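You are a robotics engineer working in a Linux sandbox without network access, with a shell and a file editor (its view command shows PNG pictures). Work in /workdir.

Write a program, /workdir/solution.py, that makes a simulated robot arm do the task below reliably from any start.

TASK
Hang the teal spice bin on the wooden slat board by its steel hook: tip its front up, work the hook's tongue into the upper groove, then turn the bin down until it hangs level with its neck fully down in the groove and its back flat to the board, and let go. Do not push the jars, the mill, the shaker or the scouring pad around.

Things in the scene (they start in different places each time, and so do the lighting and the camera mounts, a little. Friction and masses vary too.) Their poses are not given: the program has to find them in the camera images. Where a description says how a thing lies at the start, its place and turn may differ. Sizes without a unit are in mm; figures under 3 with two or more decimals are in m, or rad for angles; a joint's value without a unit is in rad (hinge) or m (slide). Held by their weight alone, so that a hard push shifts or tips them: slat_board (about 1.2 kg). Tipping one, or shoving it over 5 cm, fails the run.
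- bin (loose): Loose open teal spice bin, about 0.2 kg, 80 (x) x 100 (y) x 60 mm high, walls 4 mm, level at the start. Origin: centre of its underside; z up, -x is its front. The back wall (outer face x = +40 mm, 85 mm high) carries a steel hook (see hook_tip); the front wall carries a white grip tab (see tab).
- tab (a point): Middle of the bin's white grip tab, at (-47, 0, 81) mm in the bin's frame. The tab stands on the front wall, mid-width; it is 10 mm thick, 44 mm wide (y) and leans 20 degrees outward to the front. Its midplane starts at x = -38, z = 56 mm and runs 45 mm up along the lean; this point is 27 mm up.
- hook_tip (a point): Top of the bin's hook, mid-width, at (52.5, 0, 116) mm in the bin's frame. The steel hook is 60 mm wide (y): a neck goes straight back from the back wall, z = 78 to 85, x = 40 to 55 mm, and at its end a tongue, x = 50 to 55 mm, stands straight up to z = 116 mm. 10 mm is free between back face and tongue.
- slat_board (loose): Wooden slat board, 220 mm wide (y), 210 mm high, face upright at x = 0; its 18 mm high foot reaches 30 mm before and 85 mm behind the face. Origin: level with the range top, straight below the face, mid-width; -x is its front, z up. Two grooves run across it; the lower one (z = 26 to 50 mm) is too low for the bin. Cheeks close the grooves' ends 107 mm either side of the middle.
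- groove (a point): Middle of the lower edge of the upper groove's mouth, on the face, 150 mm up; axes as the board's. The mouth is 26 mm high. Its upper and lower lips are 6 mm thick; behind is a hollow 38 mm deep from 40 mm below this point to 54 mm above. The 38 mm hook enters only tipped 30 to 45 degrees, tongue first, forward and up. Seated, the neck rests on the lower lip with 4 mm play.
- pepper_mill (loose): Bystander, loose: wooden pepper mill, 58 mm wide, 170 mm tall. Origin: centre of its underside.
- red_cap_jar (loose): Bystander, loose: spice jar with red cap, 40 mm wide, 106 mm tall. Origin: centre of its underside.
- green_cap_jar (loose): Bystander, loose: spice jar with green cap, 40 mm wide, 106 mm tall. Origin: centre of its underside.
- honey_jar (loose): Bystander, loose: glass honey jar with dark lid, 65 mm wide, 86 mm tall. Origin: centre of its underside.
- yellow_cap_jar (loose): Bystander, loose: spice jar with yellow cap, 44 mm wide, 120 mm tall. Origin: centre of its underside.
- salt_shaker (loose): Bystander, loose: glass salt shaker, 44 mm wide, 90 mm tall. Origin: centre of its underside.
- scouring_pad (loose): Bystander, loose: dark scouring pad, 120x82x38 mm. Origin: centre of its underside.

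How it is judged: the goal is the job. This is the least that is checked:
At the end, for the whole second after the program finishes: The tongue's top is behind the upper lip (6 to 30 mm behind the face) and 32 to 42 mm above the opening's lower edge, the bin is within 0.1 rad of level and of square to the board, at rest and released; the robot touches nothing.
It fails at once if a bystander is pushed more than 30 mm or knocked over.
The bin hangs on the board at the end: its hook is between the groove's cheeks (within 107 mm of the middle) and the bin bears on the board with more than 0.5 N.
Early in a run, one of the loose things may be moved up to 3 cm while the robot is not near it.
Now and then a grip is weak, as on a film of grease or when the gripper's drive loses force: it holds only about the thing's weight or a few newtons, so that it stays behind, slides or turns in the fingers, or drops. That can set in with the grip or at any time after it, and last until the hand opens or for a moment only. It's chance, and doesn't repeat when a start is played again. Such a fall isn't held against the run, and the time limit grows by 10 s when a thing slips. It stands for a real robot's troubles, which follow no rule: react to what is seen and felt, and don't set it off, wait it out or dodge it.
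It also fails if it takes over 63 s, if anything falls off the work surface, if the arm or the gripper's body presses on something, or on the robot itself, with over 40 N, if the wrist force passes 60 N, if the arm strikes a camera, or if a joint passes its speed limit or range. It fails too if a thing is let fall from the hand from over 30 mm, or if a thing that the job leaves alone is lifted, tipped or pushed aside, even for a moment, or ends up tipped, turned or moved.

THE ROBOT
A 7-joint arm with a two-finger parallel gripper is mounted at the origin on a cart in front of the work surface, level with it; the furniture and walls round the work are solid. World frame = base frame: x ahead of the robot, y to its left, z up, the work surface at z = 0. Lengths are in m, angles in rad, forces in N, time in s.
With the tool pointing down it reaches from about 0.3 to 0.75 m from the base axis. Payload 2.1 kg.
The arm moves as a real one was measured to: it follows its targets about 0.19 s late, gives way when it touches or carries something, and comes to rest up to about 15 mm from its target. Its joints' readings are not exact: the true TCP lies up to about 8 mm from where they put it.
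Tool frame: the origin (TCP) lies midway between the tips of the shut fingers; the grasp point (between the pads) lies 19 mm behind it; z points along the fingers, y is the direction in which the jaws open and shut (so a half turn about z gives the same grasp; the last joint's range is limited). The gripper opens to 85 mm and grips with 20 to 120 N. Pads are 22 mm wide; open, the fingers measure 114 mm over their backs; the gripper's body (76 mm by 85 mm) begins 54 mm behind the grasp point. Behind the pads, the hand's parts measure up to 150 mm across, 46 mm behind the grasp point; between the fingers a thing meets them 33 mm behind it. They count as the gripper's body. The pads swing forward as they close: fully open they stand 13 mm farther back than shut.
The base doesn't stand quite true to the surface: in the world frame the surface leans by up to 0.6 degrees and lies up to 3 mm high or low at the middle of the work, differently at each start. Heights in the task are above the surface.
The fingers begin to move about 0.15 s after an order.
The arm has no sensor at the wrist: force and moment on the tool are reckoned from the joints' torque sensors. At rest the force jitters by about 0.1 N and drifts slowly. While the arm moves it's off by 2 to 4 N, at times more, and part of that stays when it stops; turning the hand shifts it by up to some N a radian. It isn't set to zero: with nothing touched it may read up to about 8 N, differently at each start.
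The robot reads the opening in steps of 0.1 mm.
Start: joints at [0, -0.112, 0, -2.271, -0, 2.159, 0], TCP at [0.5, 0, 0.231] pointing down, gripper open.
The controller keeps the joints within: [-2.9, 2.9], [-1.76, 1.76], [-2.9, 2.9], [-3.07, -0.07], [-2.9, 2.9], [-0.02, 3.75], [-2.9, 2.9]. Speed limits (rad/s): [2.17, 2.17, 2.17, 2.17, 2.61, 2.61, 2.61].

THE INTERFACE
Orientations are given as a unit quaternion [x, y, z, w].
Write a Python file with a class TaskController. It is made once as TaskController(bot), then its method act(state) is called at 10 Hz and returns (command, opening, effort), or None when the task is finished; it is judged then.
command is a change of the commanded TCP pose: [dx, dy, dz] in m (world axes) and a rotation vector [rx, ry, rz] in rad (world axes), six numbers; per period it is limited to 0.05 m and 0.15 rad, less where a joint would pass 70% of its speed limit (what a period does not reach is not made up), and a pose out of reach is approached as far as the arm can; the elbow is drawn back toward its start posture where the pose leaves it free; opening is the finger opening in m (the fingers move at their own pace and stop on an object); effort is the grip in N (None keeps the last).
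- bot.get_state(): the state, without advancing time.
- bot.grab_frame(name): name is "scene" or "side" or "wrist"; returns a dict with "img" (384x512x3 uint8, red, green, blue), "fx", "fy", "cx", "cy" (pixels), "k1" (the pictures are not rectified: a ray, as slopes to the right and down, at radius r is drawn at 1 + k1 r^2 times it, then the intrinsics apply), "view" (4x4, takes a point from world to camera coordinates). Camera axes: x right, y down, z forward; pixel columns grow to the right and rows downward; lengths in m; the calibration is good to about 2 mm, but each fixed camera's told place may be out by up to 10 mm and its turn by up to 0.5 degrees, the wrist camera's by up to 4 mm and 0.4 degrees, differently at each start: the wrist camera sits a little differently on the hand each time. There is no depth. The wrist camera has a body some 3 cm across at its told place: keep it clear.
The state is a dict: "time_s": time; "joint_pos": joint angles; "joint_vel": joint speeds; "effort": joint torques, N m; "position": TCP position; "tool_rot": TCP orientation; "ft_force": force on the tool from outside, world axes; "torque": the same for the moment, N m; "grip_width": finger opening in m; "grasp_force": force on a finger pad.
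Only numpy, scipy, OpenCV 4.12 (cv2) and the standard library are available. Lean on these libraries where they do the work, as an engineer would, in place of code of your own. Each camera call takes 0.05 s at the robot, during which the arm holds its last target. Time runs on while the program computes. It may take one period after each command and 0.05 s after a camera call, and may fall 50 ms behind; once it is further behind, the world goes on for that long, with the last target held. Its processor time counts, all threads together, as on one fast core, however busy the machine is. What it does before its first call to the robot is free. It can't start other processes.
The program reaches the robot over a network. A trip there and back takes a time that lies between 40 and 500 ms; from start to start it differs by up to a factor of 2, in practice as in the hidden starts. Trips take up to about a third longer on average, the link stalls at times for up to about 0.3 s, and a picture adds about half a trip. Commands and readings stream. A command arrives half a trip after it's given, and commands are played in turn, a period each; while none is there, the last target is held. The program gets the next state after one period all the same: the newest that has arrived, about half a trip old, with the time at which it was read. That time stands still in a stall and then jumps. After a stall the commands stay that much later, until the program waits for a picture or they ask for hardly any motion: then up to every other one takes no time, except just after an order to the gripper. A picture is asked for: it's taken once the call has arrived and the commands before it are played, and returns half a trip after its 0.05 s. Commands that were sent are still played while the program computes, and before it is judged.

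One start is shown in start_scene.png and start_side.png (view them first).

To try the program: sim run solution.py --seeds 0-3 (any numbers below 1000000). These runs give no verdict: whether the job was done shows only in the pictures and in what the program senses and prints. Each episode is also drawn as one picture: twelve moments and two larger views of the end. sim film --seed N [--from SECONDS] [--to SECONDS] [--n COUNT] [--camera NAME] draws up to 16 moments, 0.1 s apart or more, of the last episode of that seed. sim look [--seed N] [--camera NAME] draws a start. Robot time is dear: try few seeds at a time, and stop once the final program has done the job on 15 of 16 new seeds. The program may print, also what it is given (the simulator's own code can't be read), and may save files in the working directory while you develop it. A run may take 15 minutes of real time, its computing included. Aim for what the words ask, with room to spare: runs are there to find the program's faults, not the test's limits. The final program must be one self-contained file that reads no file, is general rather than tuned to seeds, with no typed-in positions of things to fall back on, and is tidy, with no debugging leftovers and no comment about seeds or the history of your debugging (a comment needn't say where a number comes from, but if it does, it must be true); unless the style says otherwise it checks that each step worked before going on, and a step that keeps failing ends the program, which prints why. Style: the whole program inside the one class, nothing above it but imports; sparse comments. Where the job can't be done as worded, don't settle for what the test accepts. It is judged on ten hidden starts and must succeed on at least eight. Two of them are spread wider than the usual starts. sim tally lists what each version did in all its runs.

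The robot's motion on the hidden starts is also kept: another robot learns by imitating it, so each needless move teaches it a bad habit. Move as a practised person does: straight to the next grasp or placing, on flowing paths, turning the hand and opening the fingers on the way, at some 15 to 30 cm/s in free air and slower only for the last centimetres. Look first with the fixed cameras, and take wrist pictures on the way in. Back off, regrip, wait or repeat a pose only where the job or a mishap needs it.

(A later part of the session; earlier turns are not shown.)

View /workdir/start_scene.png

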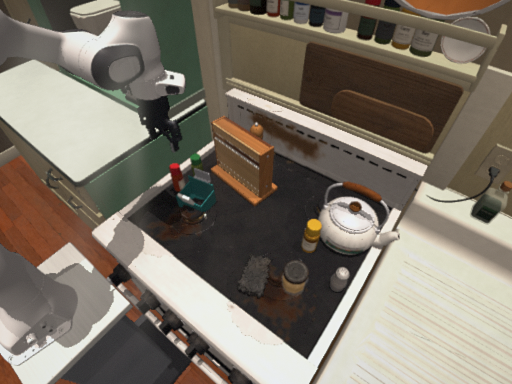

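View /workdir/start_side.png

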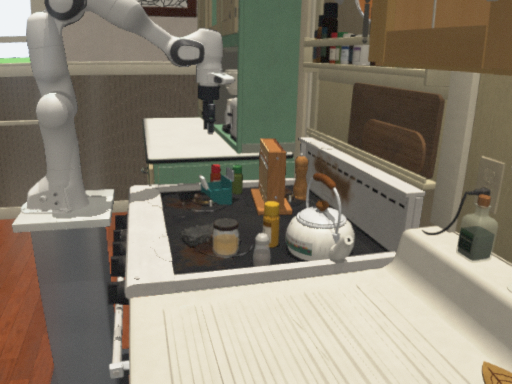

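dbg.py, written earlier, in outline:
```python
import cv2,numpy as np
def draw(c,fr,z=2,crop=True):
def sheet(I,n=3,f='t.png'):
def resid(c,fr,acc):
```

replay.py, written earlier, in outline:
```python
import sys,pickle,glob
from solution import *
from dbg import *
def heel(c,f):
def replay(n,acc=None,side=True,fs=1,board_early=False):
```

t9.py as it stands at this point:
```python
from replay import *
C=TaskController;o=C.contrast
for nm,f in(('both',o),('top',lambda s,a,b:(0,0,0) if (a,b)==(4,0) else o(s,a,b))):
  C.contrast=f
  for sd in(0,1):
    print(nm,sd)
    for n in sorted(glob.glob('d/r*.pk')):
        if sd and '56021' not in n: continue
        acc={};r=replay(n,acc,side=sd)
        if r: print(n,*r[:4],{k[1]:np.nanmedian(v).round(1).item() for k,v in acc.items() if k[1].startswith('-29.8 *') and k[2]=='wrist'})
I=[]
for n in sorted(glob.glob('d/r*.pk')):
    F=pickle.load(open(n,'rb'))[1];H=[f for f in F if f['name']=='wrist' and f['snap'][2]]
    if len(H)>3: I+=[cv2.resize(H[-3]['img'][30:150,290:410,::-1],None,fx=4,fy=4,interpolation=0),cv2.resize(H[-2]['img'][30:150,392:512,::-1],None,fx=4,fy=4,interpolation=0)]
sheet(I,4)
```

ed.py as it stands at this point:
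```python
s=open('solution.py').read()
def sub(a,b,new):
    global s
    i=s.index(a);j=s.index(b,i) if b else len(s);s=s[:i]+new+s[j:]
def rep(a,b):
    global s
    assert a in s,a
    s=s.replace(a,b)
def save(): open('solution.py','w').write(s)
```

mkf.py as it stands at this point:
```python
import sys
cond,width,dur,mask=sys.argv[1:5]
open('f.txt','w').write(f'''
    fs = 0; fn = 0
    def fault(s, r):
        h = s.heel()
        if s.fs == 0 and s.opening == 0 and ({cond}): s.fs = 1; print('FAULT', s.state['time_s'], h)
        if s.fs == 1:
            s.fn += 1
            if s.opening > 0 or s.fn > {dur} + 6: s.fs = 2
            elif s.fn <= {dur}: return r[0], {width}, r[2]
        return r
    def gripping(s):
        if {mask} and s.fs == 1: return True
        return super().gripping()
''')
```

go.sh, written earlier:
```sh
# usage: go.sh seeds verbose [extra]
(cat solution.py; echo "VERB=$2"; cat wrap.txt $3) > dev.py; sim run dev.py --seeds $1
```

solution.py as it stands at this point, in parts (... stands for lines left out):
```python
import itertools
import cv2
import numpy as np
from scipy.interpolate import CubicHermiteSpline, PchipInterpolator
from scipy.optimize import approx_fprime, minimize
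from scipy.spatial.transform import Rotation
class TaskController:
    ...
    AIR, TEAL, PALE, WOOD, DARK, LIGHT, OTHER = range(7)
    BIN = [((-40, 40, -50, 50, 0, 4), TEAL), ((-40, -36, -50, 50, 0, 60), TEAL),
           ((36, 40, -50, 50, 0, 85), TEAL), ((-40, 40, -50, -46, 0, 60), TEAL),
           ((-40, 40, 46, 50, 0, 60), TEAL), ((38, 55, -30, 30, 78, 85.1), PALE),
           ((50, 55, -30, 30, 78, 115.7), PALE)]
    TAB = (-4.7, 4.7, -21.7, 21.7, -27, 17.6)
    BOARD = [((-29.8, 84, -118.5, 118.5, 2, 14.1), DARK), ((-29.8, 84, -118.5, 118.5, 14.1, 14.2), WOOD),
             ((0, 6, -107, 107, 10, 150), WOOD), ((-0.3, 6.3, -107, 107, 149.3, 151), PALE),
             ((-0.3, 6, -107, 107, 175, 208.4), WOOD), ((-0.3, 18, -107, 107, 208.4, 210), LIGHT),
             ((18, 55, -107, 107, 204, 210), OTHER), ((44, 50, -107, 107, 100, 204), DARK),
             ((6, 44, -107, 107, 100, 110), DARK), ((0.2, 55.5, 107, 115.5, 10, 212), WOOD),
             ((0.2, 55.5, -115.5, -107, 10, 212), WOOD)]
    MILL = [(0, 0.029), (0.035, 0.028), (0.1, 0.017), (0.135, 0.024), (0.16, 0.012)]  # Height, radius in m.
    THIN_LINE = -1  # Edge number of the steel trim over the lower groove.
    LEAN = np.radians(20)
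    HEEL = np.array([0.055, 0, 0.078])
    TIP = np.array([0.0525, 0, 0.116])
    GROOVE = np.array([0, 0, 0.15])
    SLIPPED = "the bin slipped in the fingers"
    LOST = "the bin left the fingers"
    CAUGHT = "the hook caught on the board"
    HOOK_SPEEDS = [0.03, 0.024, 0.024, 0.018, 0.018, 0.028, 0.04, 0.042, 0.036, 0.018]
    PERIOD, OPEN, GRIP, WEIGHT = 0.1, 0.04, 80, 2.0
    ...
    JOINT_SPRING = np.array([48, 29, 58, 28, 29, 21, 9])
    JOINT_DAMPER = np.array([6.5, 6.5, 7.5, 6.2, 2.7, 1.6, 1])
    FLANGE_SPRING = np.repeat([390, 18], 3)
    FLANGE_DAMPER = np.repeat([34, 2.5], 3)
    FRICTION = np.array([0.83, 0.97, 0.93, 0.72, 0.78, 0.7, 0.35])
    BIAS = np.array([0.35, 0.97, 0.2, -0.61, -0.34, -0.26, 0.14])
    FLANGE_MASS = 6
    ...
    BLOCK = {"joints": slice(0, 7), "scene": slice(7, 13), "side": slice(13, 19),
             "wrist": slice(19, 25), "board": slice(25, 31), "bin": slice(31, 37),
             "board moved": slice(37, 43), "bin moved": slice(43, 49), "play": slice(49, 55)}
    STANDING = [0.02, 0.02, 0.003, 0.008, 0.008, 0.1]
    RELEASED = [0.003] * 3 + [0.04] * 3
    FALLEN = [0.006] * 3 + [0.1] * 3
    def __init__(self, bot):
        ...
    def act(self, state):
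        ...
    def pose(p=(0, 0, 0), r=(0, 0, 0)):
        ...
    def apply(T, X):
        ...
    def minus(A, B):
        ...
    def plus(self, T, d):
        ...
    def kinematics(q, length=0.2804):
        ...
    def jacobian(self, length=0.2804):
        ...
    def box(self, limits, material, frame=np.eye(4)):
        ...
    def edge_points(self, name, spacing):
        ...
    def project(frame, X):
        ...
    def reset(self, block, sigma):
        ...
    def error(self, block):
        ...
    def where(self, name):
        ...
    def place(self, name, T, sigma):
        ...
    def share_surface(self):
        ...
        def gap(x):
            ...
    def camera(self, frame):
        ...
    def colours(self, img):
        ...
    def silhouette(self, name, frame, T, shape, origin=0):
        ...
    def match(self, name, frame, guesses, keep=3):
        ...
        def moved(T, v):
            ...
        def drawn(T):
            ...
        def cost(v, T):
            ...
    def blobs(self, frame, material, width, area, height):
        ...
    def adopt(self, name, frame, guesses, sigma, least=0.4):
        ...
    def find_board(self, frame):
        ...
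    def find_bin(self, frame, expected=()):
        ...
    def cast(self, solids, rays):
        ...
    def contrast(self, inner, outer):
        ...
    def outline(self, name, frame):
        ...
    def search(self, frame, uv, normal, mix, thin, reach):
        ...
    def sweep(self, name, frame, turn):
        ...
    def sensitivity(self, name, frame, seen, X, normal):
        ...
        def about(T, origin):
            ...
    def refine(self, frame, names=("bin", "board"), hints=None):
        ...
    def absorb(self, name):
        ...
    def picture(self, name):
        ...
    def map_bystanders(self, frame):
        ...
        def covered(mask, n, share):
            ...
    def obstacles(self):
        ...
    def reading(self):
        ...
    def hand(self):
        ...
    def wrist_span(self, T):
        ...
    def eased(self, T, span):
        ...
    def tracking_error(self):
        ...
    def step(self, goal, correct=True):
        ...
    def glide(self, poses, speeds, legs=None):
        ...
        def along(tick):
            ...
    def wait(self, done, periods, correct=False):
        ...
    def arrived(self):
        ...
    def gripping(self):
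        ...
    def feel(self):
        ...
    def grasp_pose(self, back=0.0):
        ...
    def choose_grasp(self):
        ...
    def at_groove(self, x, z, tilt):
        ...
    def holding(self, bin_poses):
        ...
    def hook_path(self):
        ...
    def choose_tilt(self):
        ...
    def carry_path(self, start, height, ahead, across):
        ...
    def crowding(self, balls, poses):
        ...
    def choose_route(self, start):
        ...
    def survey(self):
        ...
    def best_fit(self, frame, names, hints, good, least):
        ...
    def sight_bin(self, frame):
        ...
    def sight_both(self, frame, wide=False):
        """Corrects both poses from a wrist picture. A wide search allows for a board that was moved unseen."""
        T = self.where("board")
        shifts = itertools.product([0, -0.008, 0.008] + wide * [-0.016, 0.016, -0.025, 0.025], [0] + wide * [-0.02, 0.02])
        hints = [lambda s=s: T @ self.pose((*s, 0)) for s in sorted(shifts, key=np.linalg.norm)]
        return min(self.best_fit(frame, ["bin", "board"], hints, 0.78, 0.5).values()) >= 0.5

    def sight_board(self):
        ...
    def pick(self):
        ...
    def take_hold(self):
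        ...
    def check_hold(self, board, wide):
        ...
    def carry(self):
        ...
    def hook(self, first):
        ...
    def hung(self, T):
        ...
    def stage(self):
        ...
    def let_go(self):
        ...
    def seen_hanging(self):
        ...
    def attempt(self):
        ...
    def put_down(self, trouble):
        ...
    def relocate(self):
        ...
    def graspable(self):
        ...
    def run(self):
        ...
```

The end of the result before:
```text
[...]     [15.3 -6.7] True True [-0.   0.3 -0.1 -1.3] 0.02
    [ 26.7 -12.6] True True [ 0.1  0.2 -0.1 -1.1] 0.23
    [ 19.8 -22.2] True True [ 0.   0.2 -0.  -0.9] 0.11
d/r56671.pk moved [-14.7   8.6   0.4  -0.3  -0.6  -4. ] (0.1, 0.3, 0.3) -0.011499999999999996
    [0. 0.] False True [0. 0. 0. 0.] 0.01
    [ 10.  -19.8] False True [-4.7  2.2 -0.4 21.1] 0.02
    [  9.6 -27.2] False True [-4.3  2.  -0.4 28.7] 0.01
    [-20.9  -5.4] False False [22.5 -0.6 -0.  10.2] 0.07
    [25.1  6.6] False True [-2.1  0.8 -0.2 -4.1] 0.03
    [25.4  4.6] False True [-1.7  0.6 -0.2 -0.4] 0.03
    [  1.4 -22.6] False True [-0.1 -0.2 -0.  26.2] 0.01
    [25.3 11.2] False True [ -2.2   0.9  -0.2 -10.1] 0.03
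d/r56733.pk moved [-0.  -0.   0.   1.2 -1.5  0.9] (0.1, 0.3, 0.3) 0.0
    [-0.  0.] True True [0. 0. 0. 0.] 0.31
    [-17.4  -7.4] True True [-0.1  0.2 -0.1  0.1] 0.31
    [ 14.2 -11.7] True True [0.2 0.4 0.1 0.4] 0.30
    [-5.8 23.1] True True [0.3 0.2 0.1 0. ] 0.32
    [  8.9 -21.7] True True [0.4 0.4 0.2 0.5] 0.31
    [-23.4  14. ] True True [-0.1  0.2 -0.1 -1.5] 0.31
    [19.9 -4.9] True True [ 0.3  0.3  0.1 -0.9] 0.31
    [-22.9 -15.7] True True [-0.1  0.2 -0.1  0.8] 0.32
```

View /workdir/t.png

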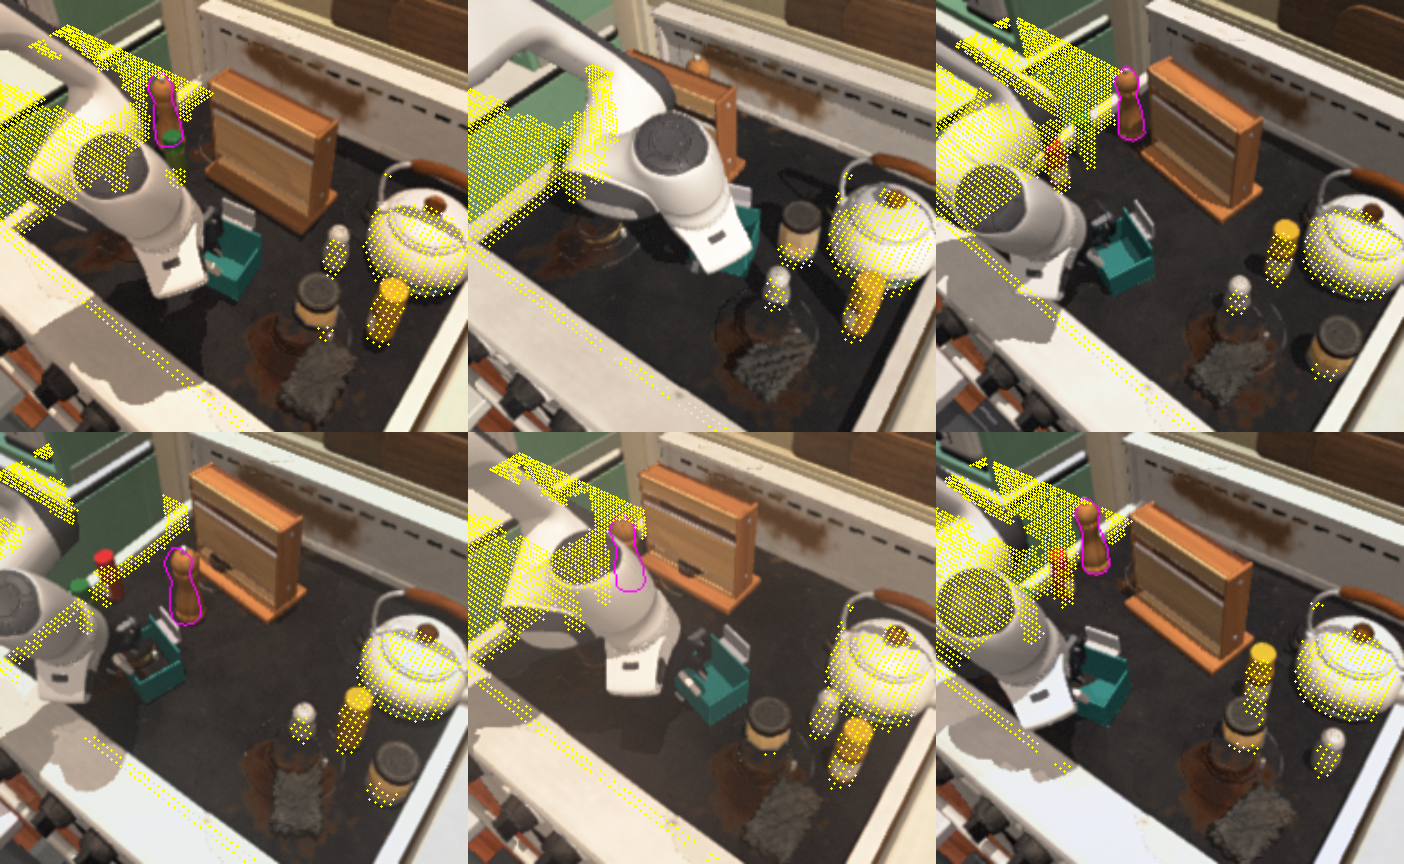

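```bash
cd /workdir && export OMP_NUM_THREADS=1 && cat > t9.py <<'E'
import sys,pickle,glob,time
from solution import *
from dbg import *
from replay import heel
def prep(c,f): f['smooth']=cv2.GaussianBlur(np.float32(f['img']),(0,0),.6);f['colours']=c.colours(f['img'])
I=[]
for n in sorted(glob.glob('d/r*.pk')+glob.glob('old/r*.pk')):
    try: log,F,ev,_=pickle.load(open(n,'rb'))
    except Exception: continue
    c=TaskController(None);[prep(c,f) for f in F]
    W=[f for f in F if f['name']=='wrist'];Hd=[f for f in W if f['snap'][2]]
    if len(Hd)<4: continue
    c.state=F[0]['st'];c.find_bin(F[0]);c.find_board(F[0]);c.share_surface();c.map_bystanders(F[0])
    for f in W[:3]: c.sight_bin(f)
    f=[f for f in F if f['name']=='scene'][1];c.picture=lambda n:f;c.state=f['st'];c.sight_board()
    c.rest=c.where('bin');L=[l for l in log if l['held']][0];c.hand_turn,c.hand_roll=L.get('grasp',(-np.pi/2,0));c.state=L['st'];c.take_hold()
    [c.sight_bin(f) for f in Hd[:1]];x,P,A=c.x.copy(),c.P.copy(),dict(c.anchor);R=[]
    for d in np.arange(-.032,.033,.004):
        c.x,c.P,c.anchor=x.copy(),P.copy(),dict(A)
        c.anchor['board']=A['board']@c.pose((d,0,0));fit=c.refine(Hd[-3])['board'];R.append('%.2f/%.0f'%(fit,heel(c,Hd[-3])[0]))
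    print(n,*R)
    c.x,c.P,c.anchor=x.copy(),P.copy(),dict(A);c.sight_both(Hd[-3],True);I.append(draw(c,Hd[-3],1))
sheet(I,4)
E
python3 t9.py
```

View /workdir/t.png

```text
d/r56353.pk 0.30/-52 0.30/-47 0.30/-50 0.30/-52 0.32/-58 0.32/-61 0.87/-78 0.87/-75 0.87/-77 0.87/-79 0.87/-80 0.65/-82 0.87/-78 0.69/-78 0.18/-103 0.44/-78 0.09/-107
d/r56617.pk 0.32/-46 0.33/-48 0.32/-51 0.32/-53 0.32/-55 0.69/-70 0.90/-75 0.89/-76 0.90/-78 0.90/-79 0.91/-81 0.91/-82 0.91/-79 0.90/-79 0.15/-101 0.10/-107 0.19/-109
d/r56626.pk 0.33/-49 0.33/-50 0.31/-51 0.36/-48 0.32/-54 0.74/-60 0.96/-68 0.96/-70 0.96/-72 0.96/-73 0.96/-75 0.96/-72 0.96/-72 0.96/-72 0.34/-110 0.25/-96 0.29/-105
d/r56666.pk 0.35/-46 0.36/-39 0.35/-42 0.35/-44 0.32/-55 0.90/-70 0.90/-70 0.93/-68 0.92/-70 0.92/-72 0.91/-74 0.92/-70 0.91/-70 0.10/-85 0.12/-88 0.14/-97 0.15/-101
d/r56671.pk 0.13/-37 0.15/-45 0.17/-46 0.15/-49 0.18/-50 0.16/-40 0.59/-63 0.89/-68 0.89/-70 0.89/-71 0.89/-72 0.80/-72 0.80/-73 0.24/-70 0.00/-90 0.12/-93 0.13/-98
d/r56733.pk 0.26/-70 0.27/-69 0.27/-64 0.18/-56 0.14/-59 0.28/-46 0.63/-85 0.66/-80 0.70/-82 0.71/-84 0.70/-85 0.67/-87 0.68/-89 0.64/-84 0.54/-81 0.23/-118 0.28/-118
old/r55703.pk 0.38/-48 0.37/-49 0.38/-51 0.30/-51 0.30/-53 0.26/-54 0.33/-38 0.99/-70 0.92/-71 0.99/-73 0.99/-74 0.99/-75 0.69/-75 0.71/-72 0.99/-72 0.70/-72 0.15/-101
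old/r56021.pk 0.13/-32 0.14/-33 0.16/-37 0.21/-38 0.23/-46 0.86/-63 0.86/-63 0.86/-61 0.86/-63 0.85/-65 0.86/-67 0.86/-63 0.86/-63 0.51/-63 0.14/-80 0.12/-105 0.10/-90
old/r56821.pk 0.31/-30 0.23/-32 0.33/-39 0.33/-41 0.33/-43 0.51/-58 0.89/-57 0.98/-58 0.89/-61 0.87/-63 0.89/-65 0.89/-60 0.89/-60 0.32/-80 0.35/-84 0.47/-101 0.49/-113
old/r56902.pk 0.22/-20 0.23/-16 0.12/-37 0.28/-46 0.30/-52 0.27/-52 0.99/-68 0.73/-68 0.94/-70 0.99/-71 0.99/-72 0.99/-73 0.99/-70 0.84/-71 0.43/-76 0.31/-116 0.20/-113
```

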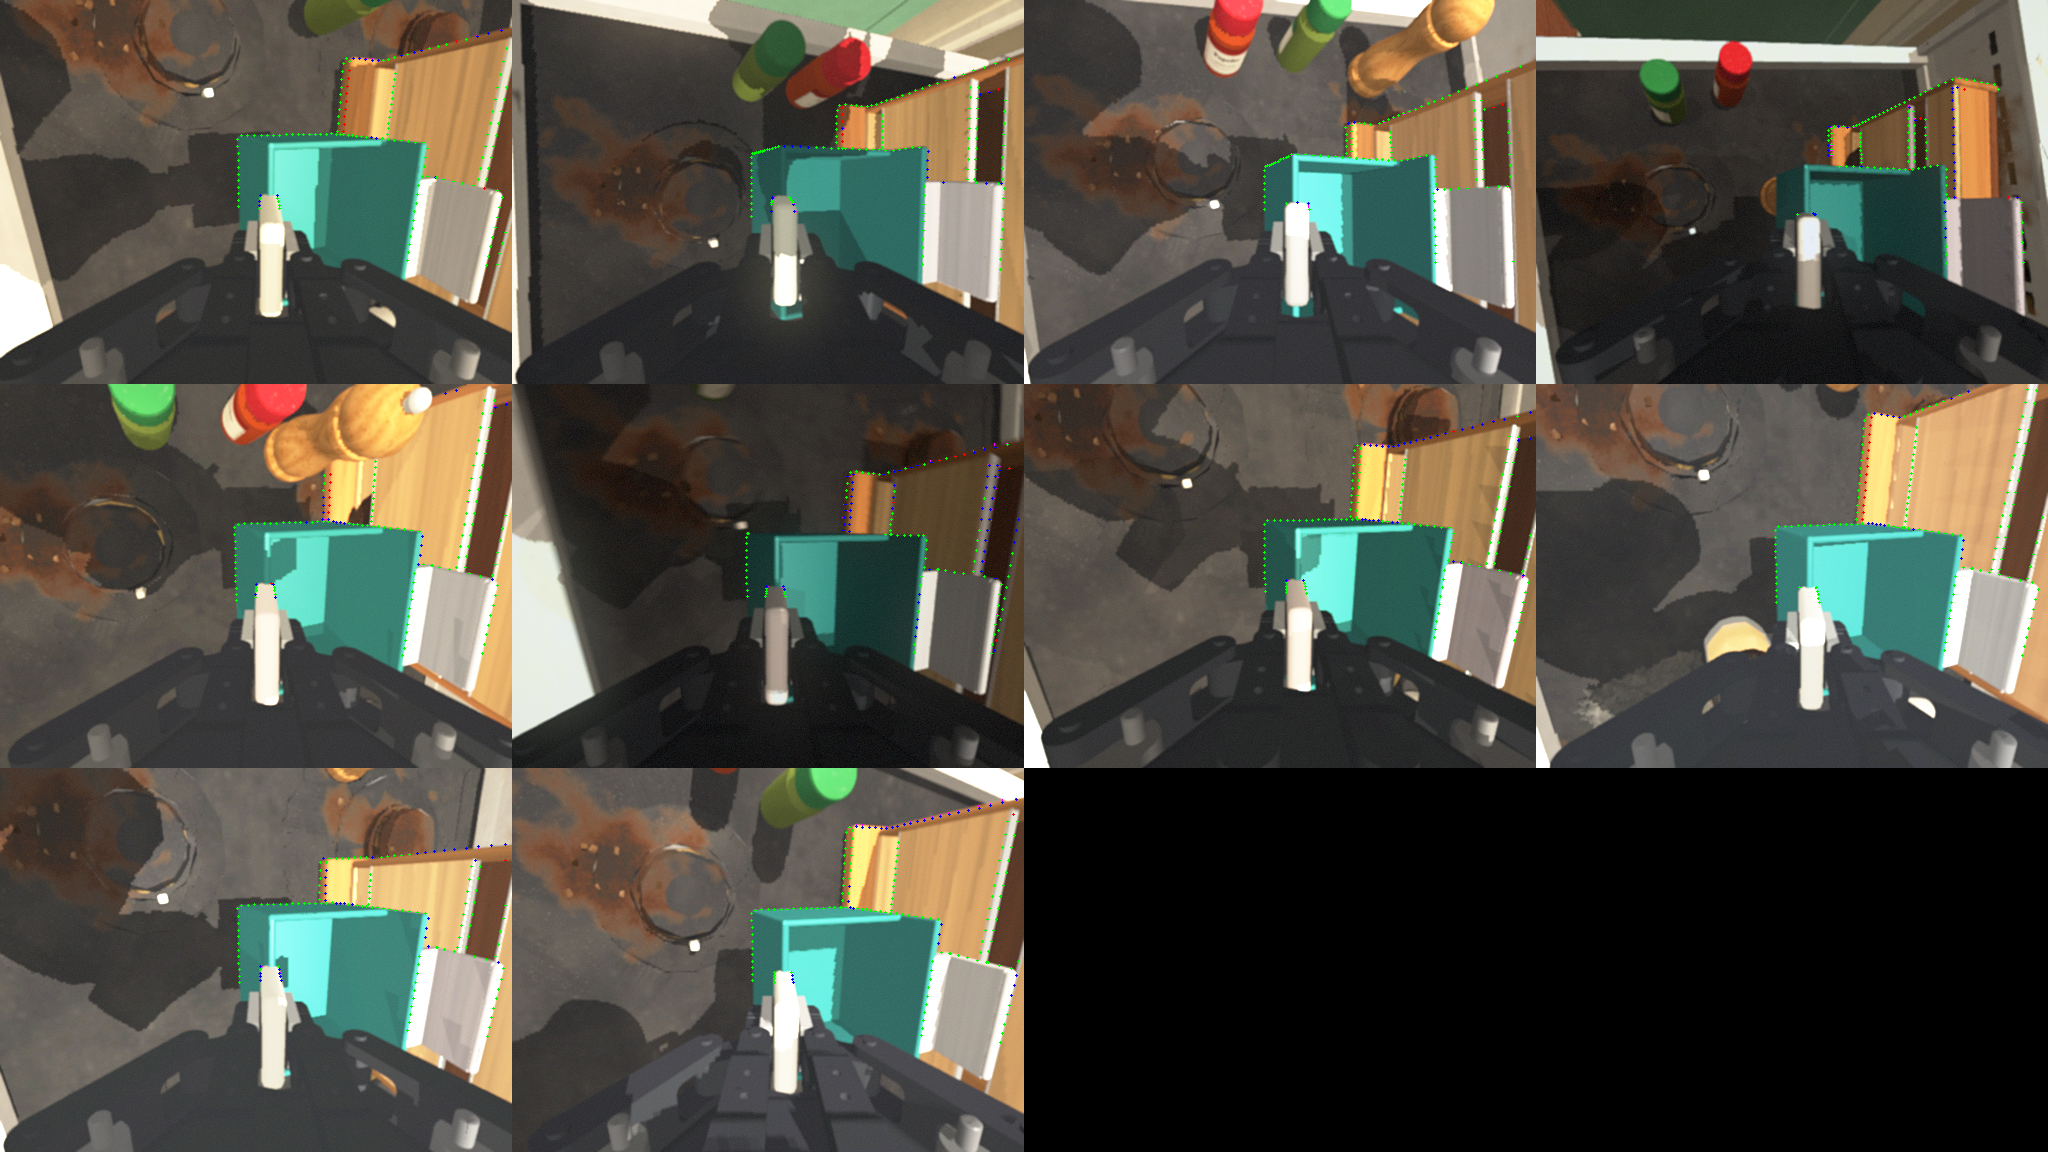

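```bash
cd /workdir && export OMP_NUM_THREADS=1 && python3 - <<'E'
from ed import *
rep("""        shifts = itertools.product([0, -0.008, 0.008] + wide * [-0.016, 0.016, -0.025, 0.025], [0] + wide * [-0.02, 0.02])
        hints = [lambda s=s: T @ self.pose((*s, 0)) for s in sorted(shifts, key=np.linalg.norm)]""",
"""        far = [-0.02, 0.02] if wide else []
        shifts = sorted(itertools.product([0, -0.008, 0.008, *far], [0, *far], [0]), key=np.linalg.norm)
        hints = [lambda shift=shift: T @ self.pose(shift) for shift in shifts]""")
save()
E
python3 mkf.py "s.held" 0.0125 4 1; sh go.sh 12 1 f.txt; python3 mkf.py "s.free_trim is not None and h[0]>-3" 0.0108 8 0; sh go.sh 33 1 f.txt
```

```text
seed 12: ran (24.49 s, 0.61 s of it while the program computed)
  peaks (forces smoothed over 0.04 s; joint_speed as a share of its limit): {'wrist_N': 3.62, 'joint_speed': 0.63}
  printed:
    0.2 scene {'bin': 0.94} heel [0. 0. 0. 0. 0. 0.] 
    0.2 scene {'bin': 0.94} heel [0. 0. 0. 0. 0. 0.] 
    0.2 scene {'board': 0.93} heel [-93.9 -28.8 -72.5   0.1  -0.4  -5.6] 
    0.2 scene {'board': 0.93} heel [-93.7 -28.5 -72.7   0.2  -0.3  -5.5] 
    0.5 wrist {'bin': 0.85} heel [-93.8 -28.6 -72.2  -0.1  -0.6  -5.5] 
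    2.9 wrist {'bin': 0.14} heel [-97.8 -21.2 -72.6   0.1  -0.6  -3.4] 
    2.9 wrist {'bin': 0.85} heel [-76.  -19.5 -71.9  -0.2  -0.4  -5.6] 
    3.7 wrist {'bin': 0.83} heel [-75.2 -18.9 -71.8  -0.3  -0.4  -5.7] 
    5.1 scene {'board': 0.93} heel [-74.7 -18.5 -72.2  -0.2  -0.3  -5.7] 
    5.6 wrist {'bin': 0.76} heel [-76.1 -18.3 -70.4  -0.3  -1.6  -6.1] 
    FAULT 5.6167 [-76.1 -18.3 -70.4  -0.3  -1.6  -6.1]
    6.2 wrist {'bin': 0.63} heel [-70.3 -18.5 -42.8  -1.8   0.9  -5.4] slip [-1.   1.2 -5.3 -1.8  1.1 -0.2]
    6.2 wrist {'bin': 0.84} heel [-66.9 -18.7 -55.3  -0.4   1.3  -5.4] slip [ 1.4  1.8  6.6 -2.2 -0.2  0.3]
    At 6.2 s the bin slipped in the fingers.
    6.4 wrist {'bin': 0.42} heel [-71.  -18.9 -28.8  -0.2  -1.5  -4.6] slip [ 4.   1.2  2.2 -0.1 -0.3 -1.1]
    6.4 wrist {'bin': 0.69} heel [-63.7 -19.1 -53.7  -1.6   0.4  -5.7] slip [ 6.3  1.8 25.2 -1.7  1.4 -0.2]
    6.4 wrist {'bin': 0.87} heel [-59.5 -19.5 -67.   -0.1   1.4  -5.5] slip [ 9.1  1.6 37.1 -2.7  0.   0.3]
    8.7 wrist {'bin': 0.22} heel [-73.  -20.6 -85.    3.3   9.5  -1.7] 
    8.7 wrist {'bin': 0.36} heel [ -61.4  -21.5 -108.4    3.6   15.4   -3.8] 
    8.7 wrist {'bin': 0.23} heel [20.7 -4.  -2.5 -4.9 -2.8 -7.9] 
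    8.7 wrist {'bin': 0.16} heel [ 35.3 -12.5  -7.3  -5.4  -7.3  -8.7] 
    8.7 wrist {'bin': 0.3} heel [-83.6 -19.3 -74.8   1.1  -3.1  -5.1] 
    8.7 wrist {'bin': 0.29} heel [-83.8 -17.9 -75.3   1.4  -2.9  -3.8] 
    9.0 scene {'board': 0.93} heel [-74.5 -20.2 -69.6   0.   -1.3  -5.8] 
    9.0 scene {'bin': 0.99} heel [-56.6 -19.8 -69.7  -0.   -0.5  -5.1] 
    9.0 scene {'bin': 0.99} heel [-55.9 -19.1 -70.7  -0.1  -0.6  -5.1] 
    9.6 wrist {'bin': 0.91} heel [-55.7 -18.9 -71.6  -0.3  -0.2  -5.4] 
    10.3 wrist {'bin': 0.91} heel [-55.9 -19.1 -71.2  -0.3  -0.3  -5.4] 
    12.1 scene {'board': 0.93} heel [-55.7 -18.8 -71.4  -0.3  -0.2  -5.4] 
    12.6 wrist {'bin': 0.96} heel [-56.7 -19.4 -70.2  -0.5  -0.9  -6. ] slip [ 1.1  0.  -0.4 -0.5 -5.7  0.2]
    13.2 wrist {'bin': 0.98} heel [-49.8 -22.1 -44.3  -0.4  -0.4  -5.4] slip [-0.   0.  -0.3 -0.2 -0.   0. ]
    13.9 wrist {'bin': 0.99, 'board': 1.0} heel [-62.9  -2.8  32.3   0.    0.4   0.4] slip [ 0.2 -0.1 -0.1 -0.2 -0.  -0. ]
    15.6 wrist {'bin': 1.0, 'board': 1.0} heel [-39.7  -1.1 -23.6   0.2  43.8  -0.1] slip [ 0.4 -0.2  0.3 -0.3 -0.  -0. ]
    21.6 wrist {'bin': 0.99, 'board': 1.0} heel [13.2 -1.2  0.2 -0.2 -0.2  0.1] slip [ 0.5 -0.2  0.4 -0.3 -0.1 -0.1]
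    23.1 wrist {'bin': 0.97, 'board': 0.93} heel [11.9 -1.6 -0.3 -0.2 -2.3 -0.2] 
    The bin hangs on the board.
    r57016 end [11.9 -1.6 -0.3 -0.2 -2.3 -0.2] tilt 43 turn -90 roll 6 spot 0.0 (0.1, 0.3, 0.3) board [ 662.5 -167.     2.5]
      strain 7.2 Fx -1.3 seat [12.6 -0.2  1.6 -0.2 -0.3  0.1] pics 19
    cam [ 0.  -1.2 -1.5 -2.8 -0.5  1.3] joints [ 0.5  3.3 -3.6 -0.4  6.1 -7.2 -4.7]
seed 12 drawn, picture: /workdir/pics/film_23_12.png
1 run
seed 33: ran (23.47 s, 1.13 s of it while the program computed)
  peaks (forces smoothed over 0.04 s; joint_speed as a share of its limit): {'wrist_N': 41.53, 'joint_speed': 0.63}
  printed:
    0.1 scene {'bin': 0.99} heel [0. 0. 0. 0. 0. 0.] 
    0.1 scene {'bin': 0.99} heel [0. 0. 0. 0. 0. 0.] 
    0.1 scene {'board': 0.89} heel [ -99.6 -204.6  -71.2    0.    -0.3  -14.1] 
    0.1 scene {'board': 0.89} heel [ -99.6 -204.5  -71.4   -0.    -0.4  -14.2] 
    0.5 wrist {'bin': 1.0} heel [ -99.4 -204.4  -71.6   -0.    -0.5  -14.2] 
    2.9 wrist {'bin': 0.19} heel [ -98.7 -203.5  -71.8   -0.5   -0.9  -14.2] 
    2.9 wrist {'bin': 1.0} heel [ -88.4 -187.8  -71.2   -0.3   -0.5  -14. ] 
    3.6 wrist {'bin': 0.87} heel [ -88.5 -186.3  -71.6   -0.3   -0.5  -14.1] 
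    5.0 scene {'board': 0.89} heel [ -88.9 -186.4  -71.5   -0.3   -0.5  -14.1] 
    5.4 wrist {'bin': 0.92} heel [ -89.6 -186.5  -70.4   -0.7   -0.8  -14.6] 
    5.9 wrist {'bin': 0.92} heel [ -87.8 -187.   -50.    -0.5   -0.6  -14.1] slip [-0. -0.  0. -0. -0.  0.]
    7.0 wrist {'bin': 0.98, 'board': 0.77} heel [-66.1 -54.2  29.   -0.    0.2   1.8] slip [ 0.8  0.2 -0.7 -0.1  0.1  0. ]
    7.0 wrist {'bin': 0.95, 'board': 0.21} heel [-53.2 -53.9  30.6  -0.2  -0.6   1.3] slip [-2.7 -0.3  1.   0.1  0.   0.1]
    7.0 wrist {'bin': 0.98, 'board': 0.77} heel [-66.2 -54.2  29.   -0.    0.2   1.8] slip [ 0.8  0.2 -0.7 -0.1  0.1  0. ]
    7.0 wrist {'bin': 0.98, 'board': 0.75} heel [-65.8 -52.3  28.8  -0.    0.2   1.8] slip [ 0.5  0.3 -0.7 -0.2  0.1  0. ]
    7.0 wrist {'bin': 0.98, 'board': 0.77} heel [-66.3 -54.8  29.   -0.    0.2   1.8] slip [ 0.9  0.2 -0.7 -0.1  0.1  0. ]
    7.0 wrist {'bin': 0.93, 'board': 0.09} heel [-32.6 -57.8  29.9  -0.3  -0.2   5. ] slip [-0.5 -0.1  0.2  0.   0.1  0.1]
    7.0 wrist {'bin': 0.97, 'board': 0.77} heel [-66.2 -54.3  28.9  -0.    0.2   1.8] slip [ 0.8  0.2 -0.7 -0.1  0.1  0. ]
    7.0 wrist {'bin': 0.95, 'board': 0.18} heel [-48.2 -40.2  29.   -0.3  -0.1   2.6] slip [-0.6  0.   0.1 -0.   0.1  0.1]
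    7.0 wrist {'bin': 0.95, 'board': 0.14} heel [-53.3 -54.3  30.7  -0.2  -0.6   1.3] slip [-2.5 -0.3  1.   0.1  0.   0.1]
    7.0 wrist {'bin': 0.98, 'board': 0.73} heel [-65.5 -50.6  28.7   0.    0.3   1.8] slip [ 0.2  0.3 -0.8 -0.2  0.1  0. ]
    7.0 wrist {'bin': 0.98, 'board': 0.77} heel [-66.3 -54.7  29.   -0.    0.2   1.8] slip [ 0.9  0.2 -0.7 -0.1  0.1  0. ]
    7.0 wrist {'bin': 0.93, 'board': 0.19} heel [-35.5 -36.3  30.   -0.2  -0.1   2.1] slip [-0.9 -0.   0.1 -0.   0.1  0.1]
    7.0 wrist {'bin': 0.93, 'board': 0.14} heel [-34.9 -56.5  29.6  -0.3  -0.2   2.7] slip [-0.5 -0.1  0.2  0.   0.1  0.1]
    7.0 wrist {'bin': 0.98, 'board': 0.71} heel [-65.6 -50.8  28.7   0.    0.3   1.9] slip [ 0.2  0.3 -0.8 -0.2  0.1  0. ]
    7.0 wrist {'bin': 0.98, 'board': 0.77} heel [-66.2 -54.6  29.   -0.    0.2   1.8] slip [ 0.9  0.2 -0.7 -0.1  0.1  0. ]
    9.0 wrist {'bin': 0.97, 'board': 1.0} heel [-40.9 -69.9 -22.4   0.2  43.4   0.2] slip [ 1.   0.2 -0.4 -0.1  0.1 -0. ]
    FAULT 11.475 [ -2.6 -68.3   2.6   0.1  42.8  -0.2]
    At 11.9 s the bin slipped in the fingers.
    12.1 wrist {'bin': 0.93} heel [  7.6 -68.2  -0.7  -0.1  34.9   0.1] slip [-0.1 -0.4  9.9  1.2 -0.  -0.3]
    20.3 wrist {'bin': 0.14} heel [-63.9 -66.2   0.7  -1.6  -5.7   2.6] 
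    20.3 wrist {'bin': 0.21} heel [-64.6 -64.7   2.6  -2.3  -6.4   2.7] 
    20.3 wrist {'bin': 0.12} heel [ 11.3 -66.1  -0.1  -1.6  -2.3   1.3] 
    20.3 wrist {'bin': 0.13} heel [ 11.3 -65.8  -0.   -1.6  -2.3   1.3] 
    20.3 wrist {'bin': 0.0} heel [ -93.2 -185.7  -72.2    0.2   -0.5  -13.8] 
    20.3 wrist {'bin': 0.0} heel [ -93.2 -185.7  -72.2    0.2   -0.5  -13.8] 
    20.5 scene {'board': 0.21} heel [-67.  -80.    1.8  -1.2  -4.3  -5. ] 
    20.5 scene {'board': 0.24} heel [-63.7 -90.    1.7  -1.3  -4.2  -7.1] 
    20.5 scene {'bin': 0.26} heel [-56.3 -88.3   5.4   7.4  -6.4   9.1] 
    20.5 scene {'bin': 0.19} heel [-52.3 -96.    0.8  10.6  -4.8  11.3] 
    20.5 scene {'bin': 0.17} heel [ -0.6 -64.    5.5   4.  -10.   13.1] 
    20.5 scene {'bin': 0.15} heel [ -4.3 -64.2   2.    2.9 -10.4  17.4] 
    20.5 scene {'bin': 0.07} heel [ -91.4 -172.4  -68.4   -2.5   -1.6   -9.2] 
    20.5 scene {'bin': 0.13} heel [ -91.4 -158.6  -62.1   -7.7   -6.9   -4.3] 
    20.5 scene {'bin': 0.64} heel [-227.9  -89.2  -83.8   32.6   -6.3 -166. ] 
    20.5 scene {'bin': 0.67} heel [-228.3  -88.3  -84.3   33.8   -8.2 -166. ] 
    20.5 scene {'bin': 0.67} heel [-226.7  -81.6  -96.2   50.7   -4.6 -168.6] 
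    20.5 scene {'bin': 0.69} heel [-227.8  -82.9  -93.9   49.6   -5.4 -168.4] 
    20.5 scene {'bin': 0.34} heel [-171.8 -171.3 -114.4   86.   -49.9  -56. ] 
    20.5 scene {'bin': 0.32} heel [-173.8 -172.4 -115.4   82.1  -56.6  -56.7] 
    20.5 scene {'bin': 0.39} heel [-202.1  -75.3 -121.9  -89.2   -7.2  155.8] 
    20.5 scene {'bin': 0.4} heel [-201.5  -75.6 -122.1  -89.8   -7.9  155.6] 
    21.4 wrist {'bin': 0.22} heel [-229.4  -75.2  -81.3   50.7   -5.2 -168.8] 
    21.4 wrist {'bin': 0.35} heel [-202.5  -81.1  -98.    50.1    0.3 -169.6] 
    At 21.4 s the bin is not where it was seen.
    21.6 wrist {'bin': 0.1} heel [-221.7  -82.9  -86.5   39.9   -5.1 -174.6] 
    21.6 wrist {'bin': 0.16} heel [-211.3  -81.8  -81.5   33.6  -10.7 -170.7] 
    21.6 wrist {'bin': 0.01} heel [ 12.2 -69.   -0.   -0.   -1.9   0. ] 
    21.6 wrist {'bin': 0.01} heel [ 12.2 -69.   -0.   -0.   -1.9   0. ] 
    21.6 wrist {'bin': 0.11} heel [ -82.8 -188.6  -69.5    0.4    0.1  -14.6] 
    21.6 wrist {'bin': 0.12} heel [ -82.4 -190.   -70.5    0.5    0.4  -14.8] 
    21.9 scene {'board': 0.19} heel [-235.   -61.6  -93.8  -50.4    7.6  172.3] 
    21.9 scene {'board': 0.21} heel [-235.5  -60.2  -93.8  -50.4    7.7  172.1] 
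    21.9 scene {'bin': 0.4} heel [-224.1  -96.4 -102.3   57.7   19.  -164.3] 
    21.9 scene {'bin': 0.34} heel [-223.7  -97.5 -104.6   62.    18.1 -160.9] 
    21.9 scene {'bin': 0.2} heel [ 29.1 -62.   -4.7  -3.5   8.    2.9] 
    21.9 scene {'bin': 0.26} heel [ 29.7 -58.1  -4.6   0.7   8.2   7.8] 
    21.9 scene {'bin': 0.23} heel [-102.6 -169.2  -66.7    0.8   -0.1  -15.9] 
    21.9 scene {'bin': 0.25} heel [-102.8 -165.3  -64.5   -3.1    1.3  -15. ] 
    Giving up: the bin cannot be found again.
    r55762 end [-227.8  -82.9  -93.9   49.6   -5.4 -168.4] tilt 43 turn 90 roll 0 spot -0.069 (0.1, 0.3, 0.3) board [ 679.  -158.9   -0.8]
      strain 9.7 Fx -3.9 seat [-47.8 -71.2  11.6  -0.1  -4.2  -0.2] pics 15
    cam [ 0.2 -2.7 -0.1 -2.   4.   4. ] joints [ 1.5  0.8 -1.9 -3.1  1.5 -2.8 -2.3]
seed 33 drawn, picture: /workdir/pics/film_24_33.png
1 run
```

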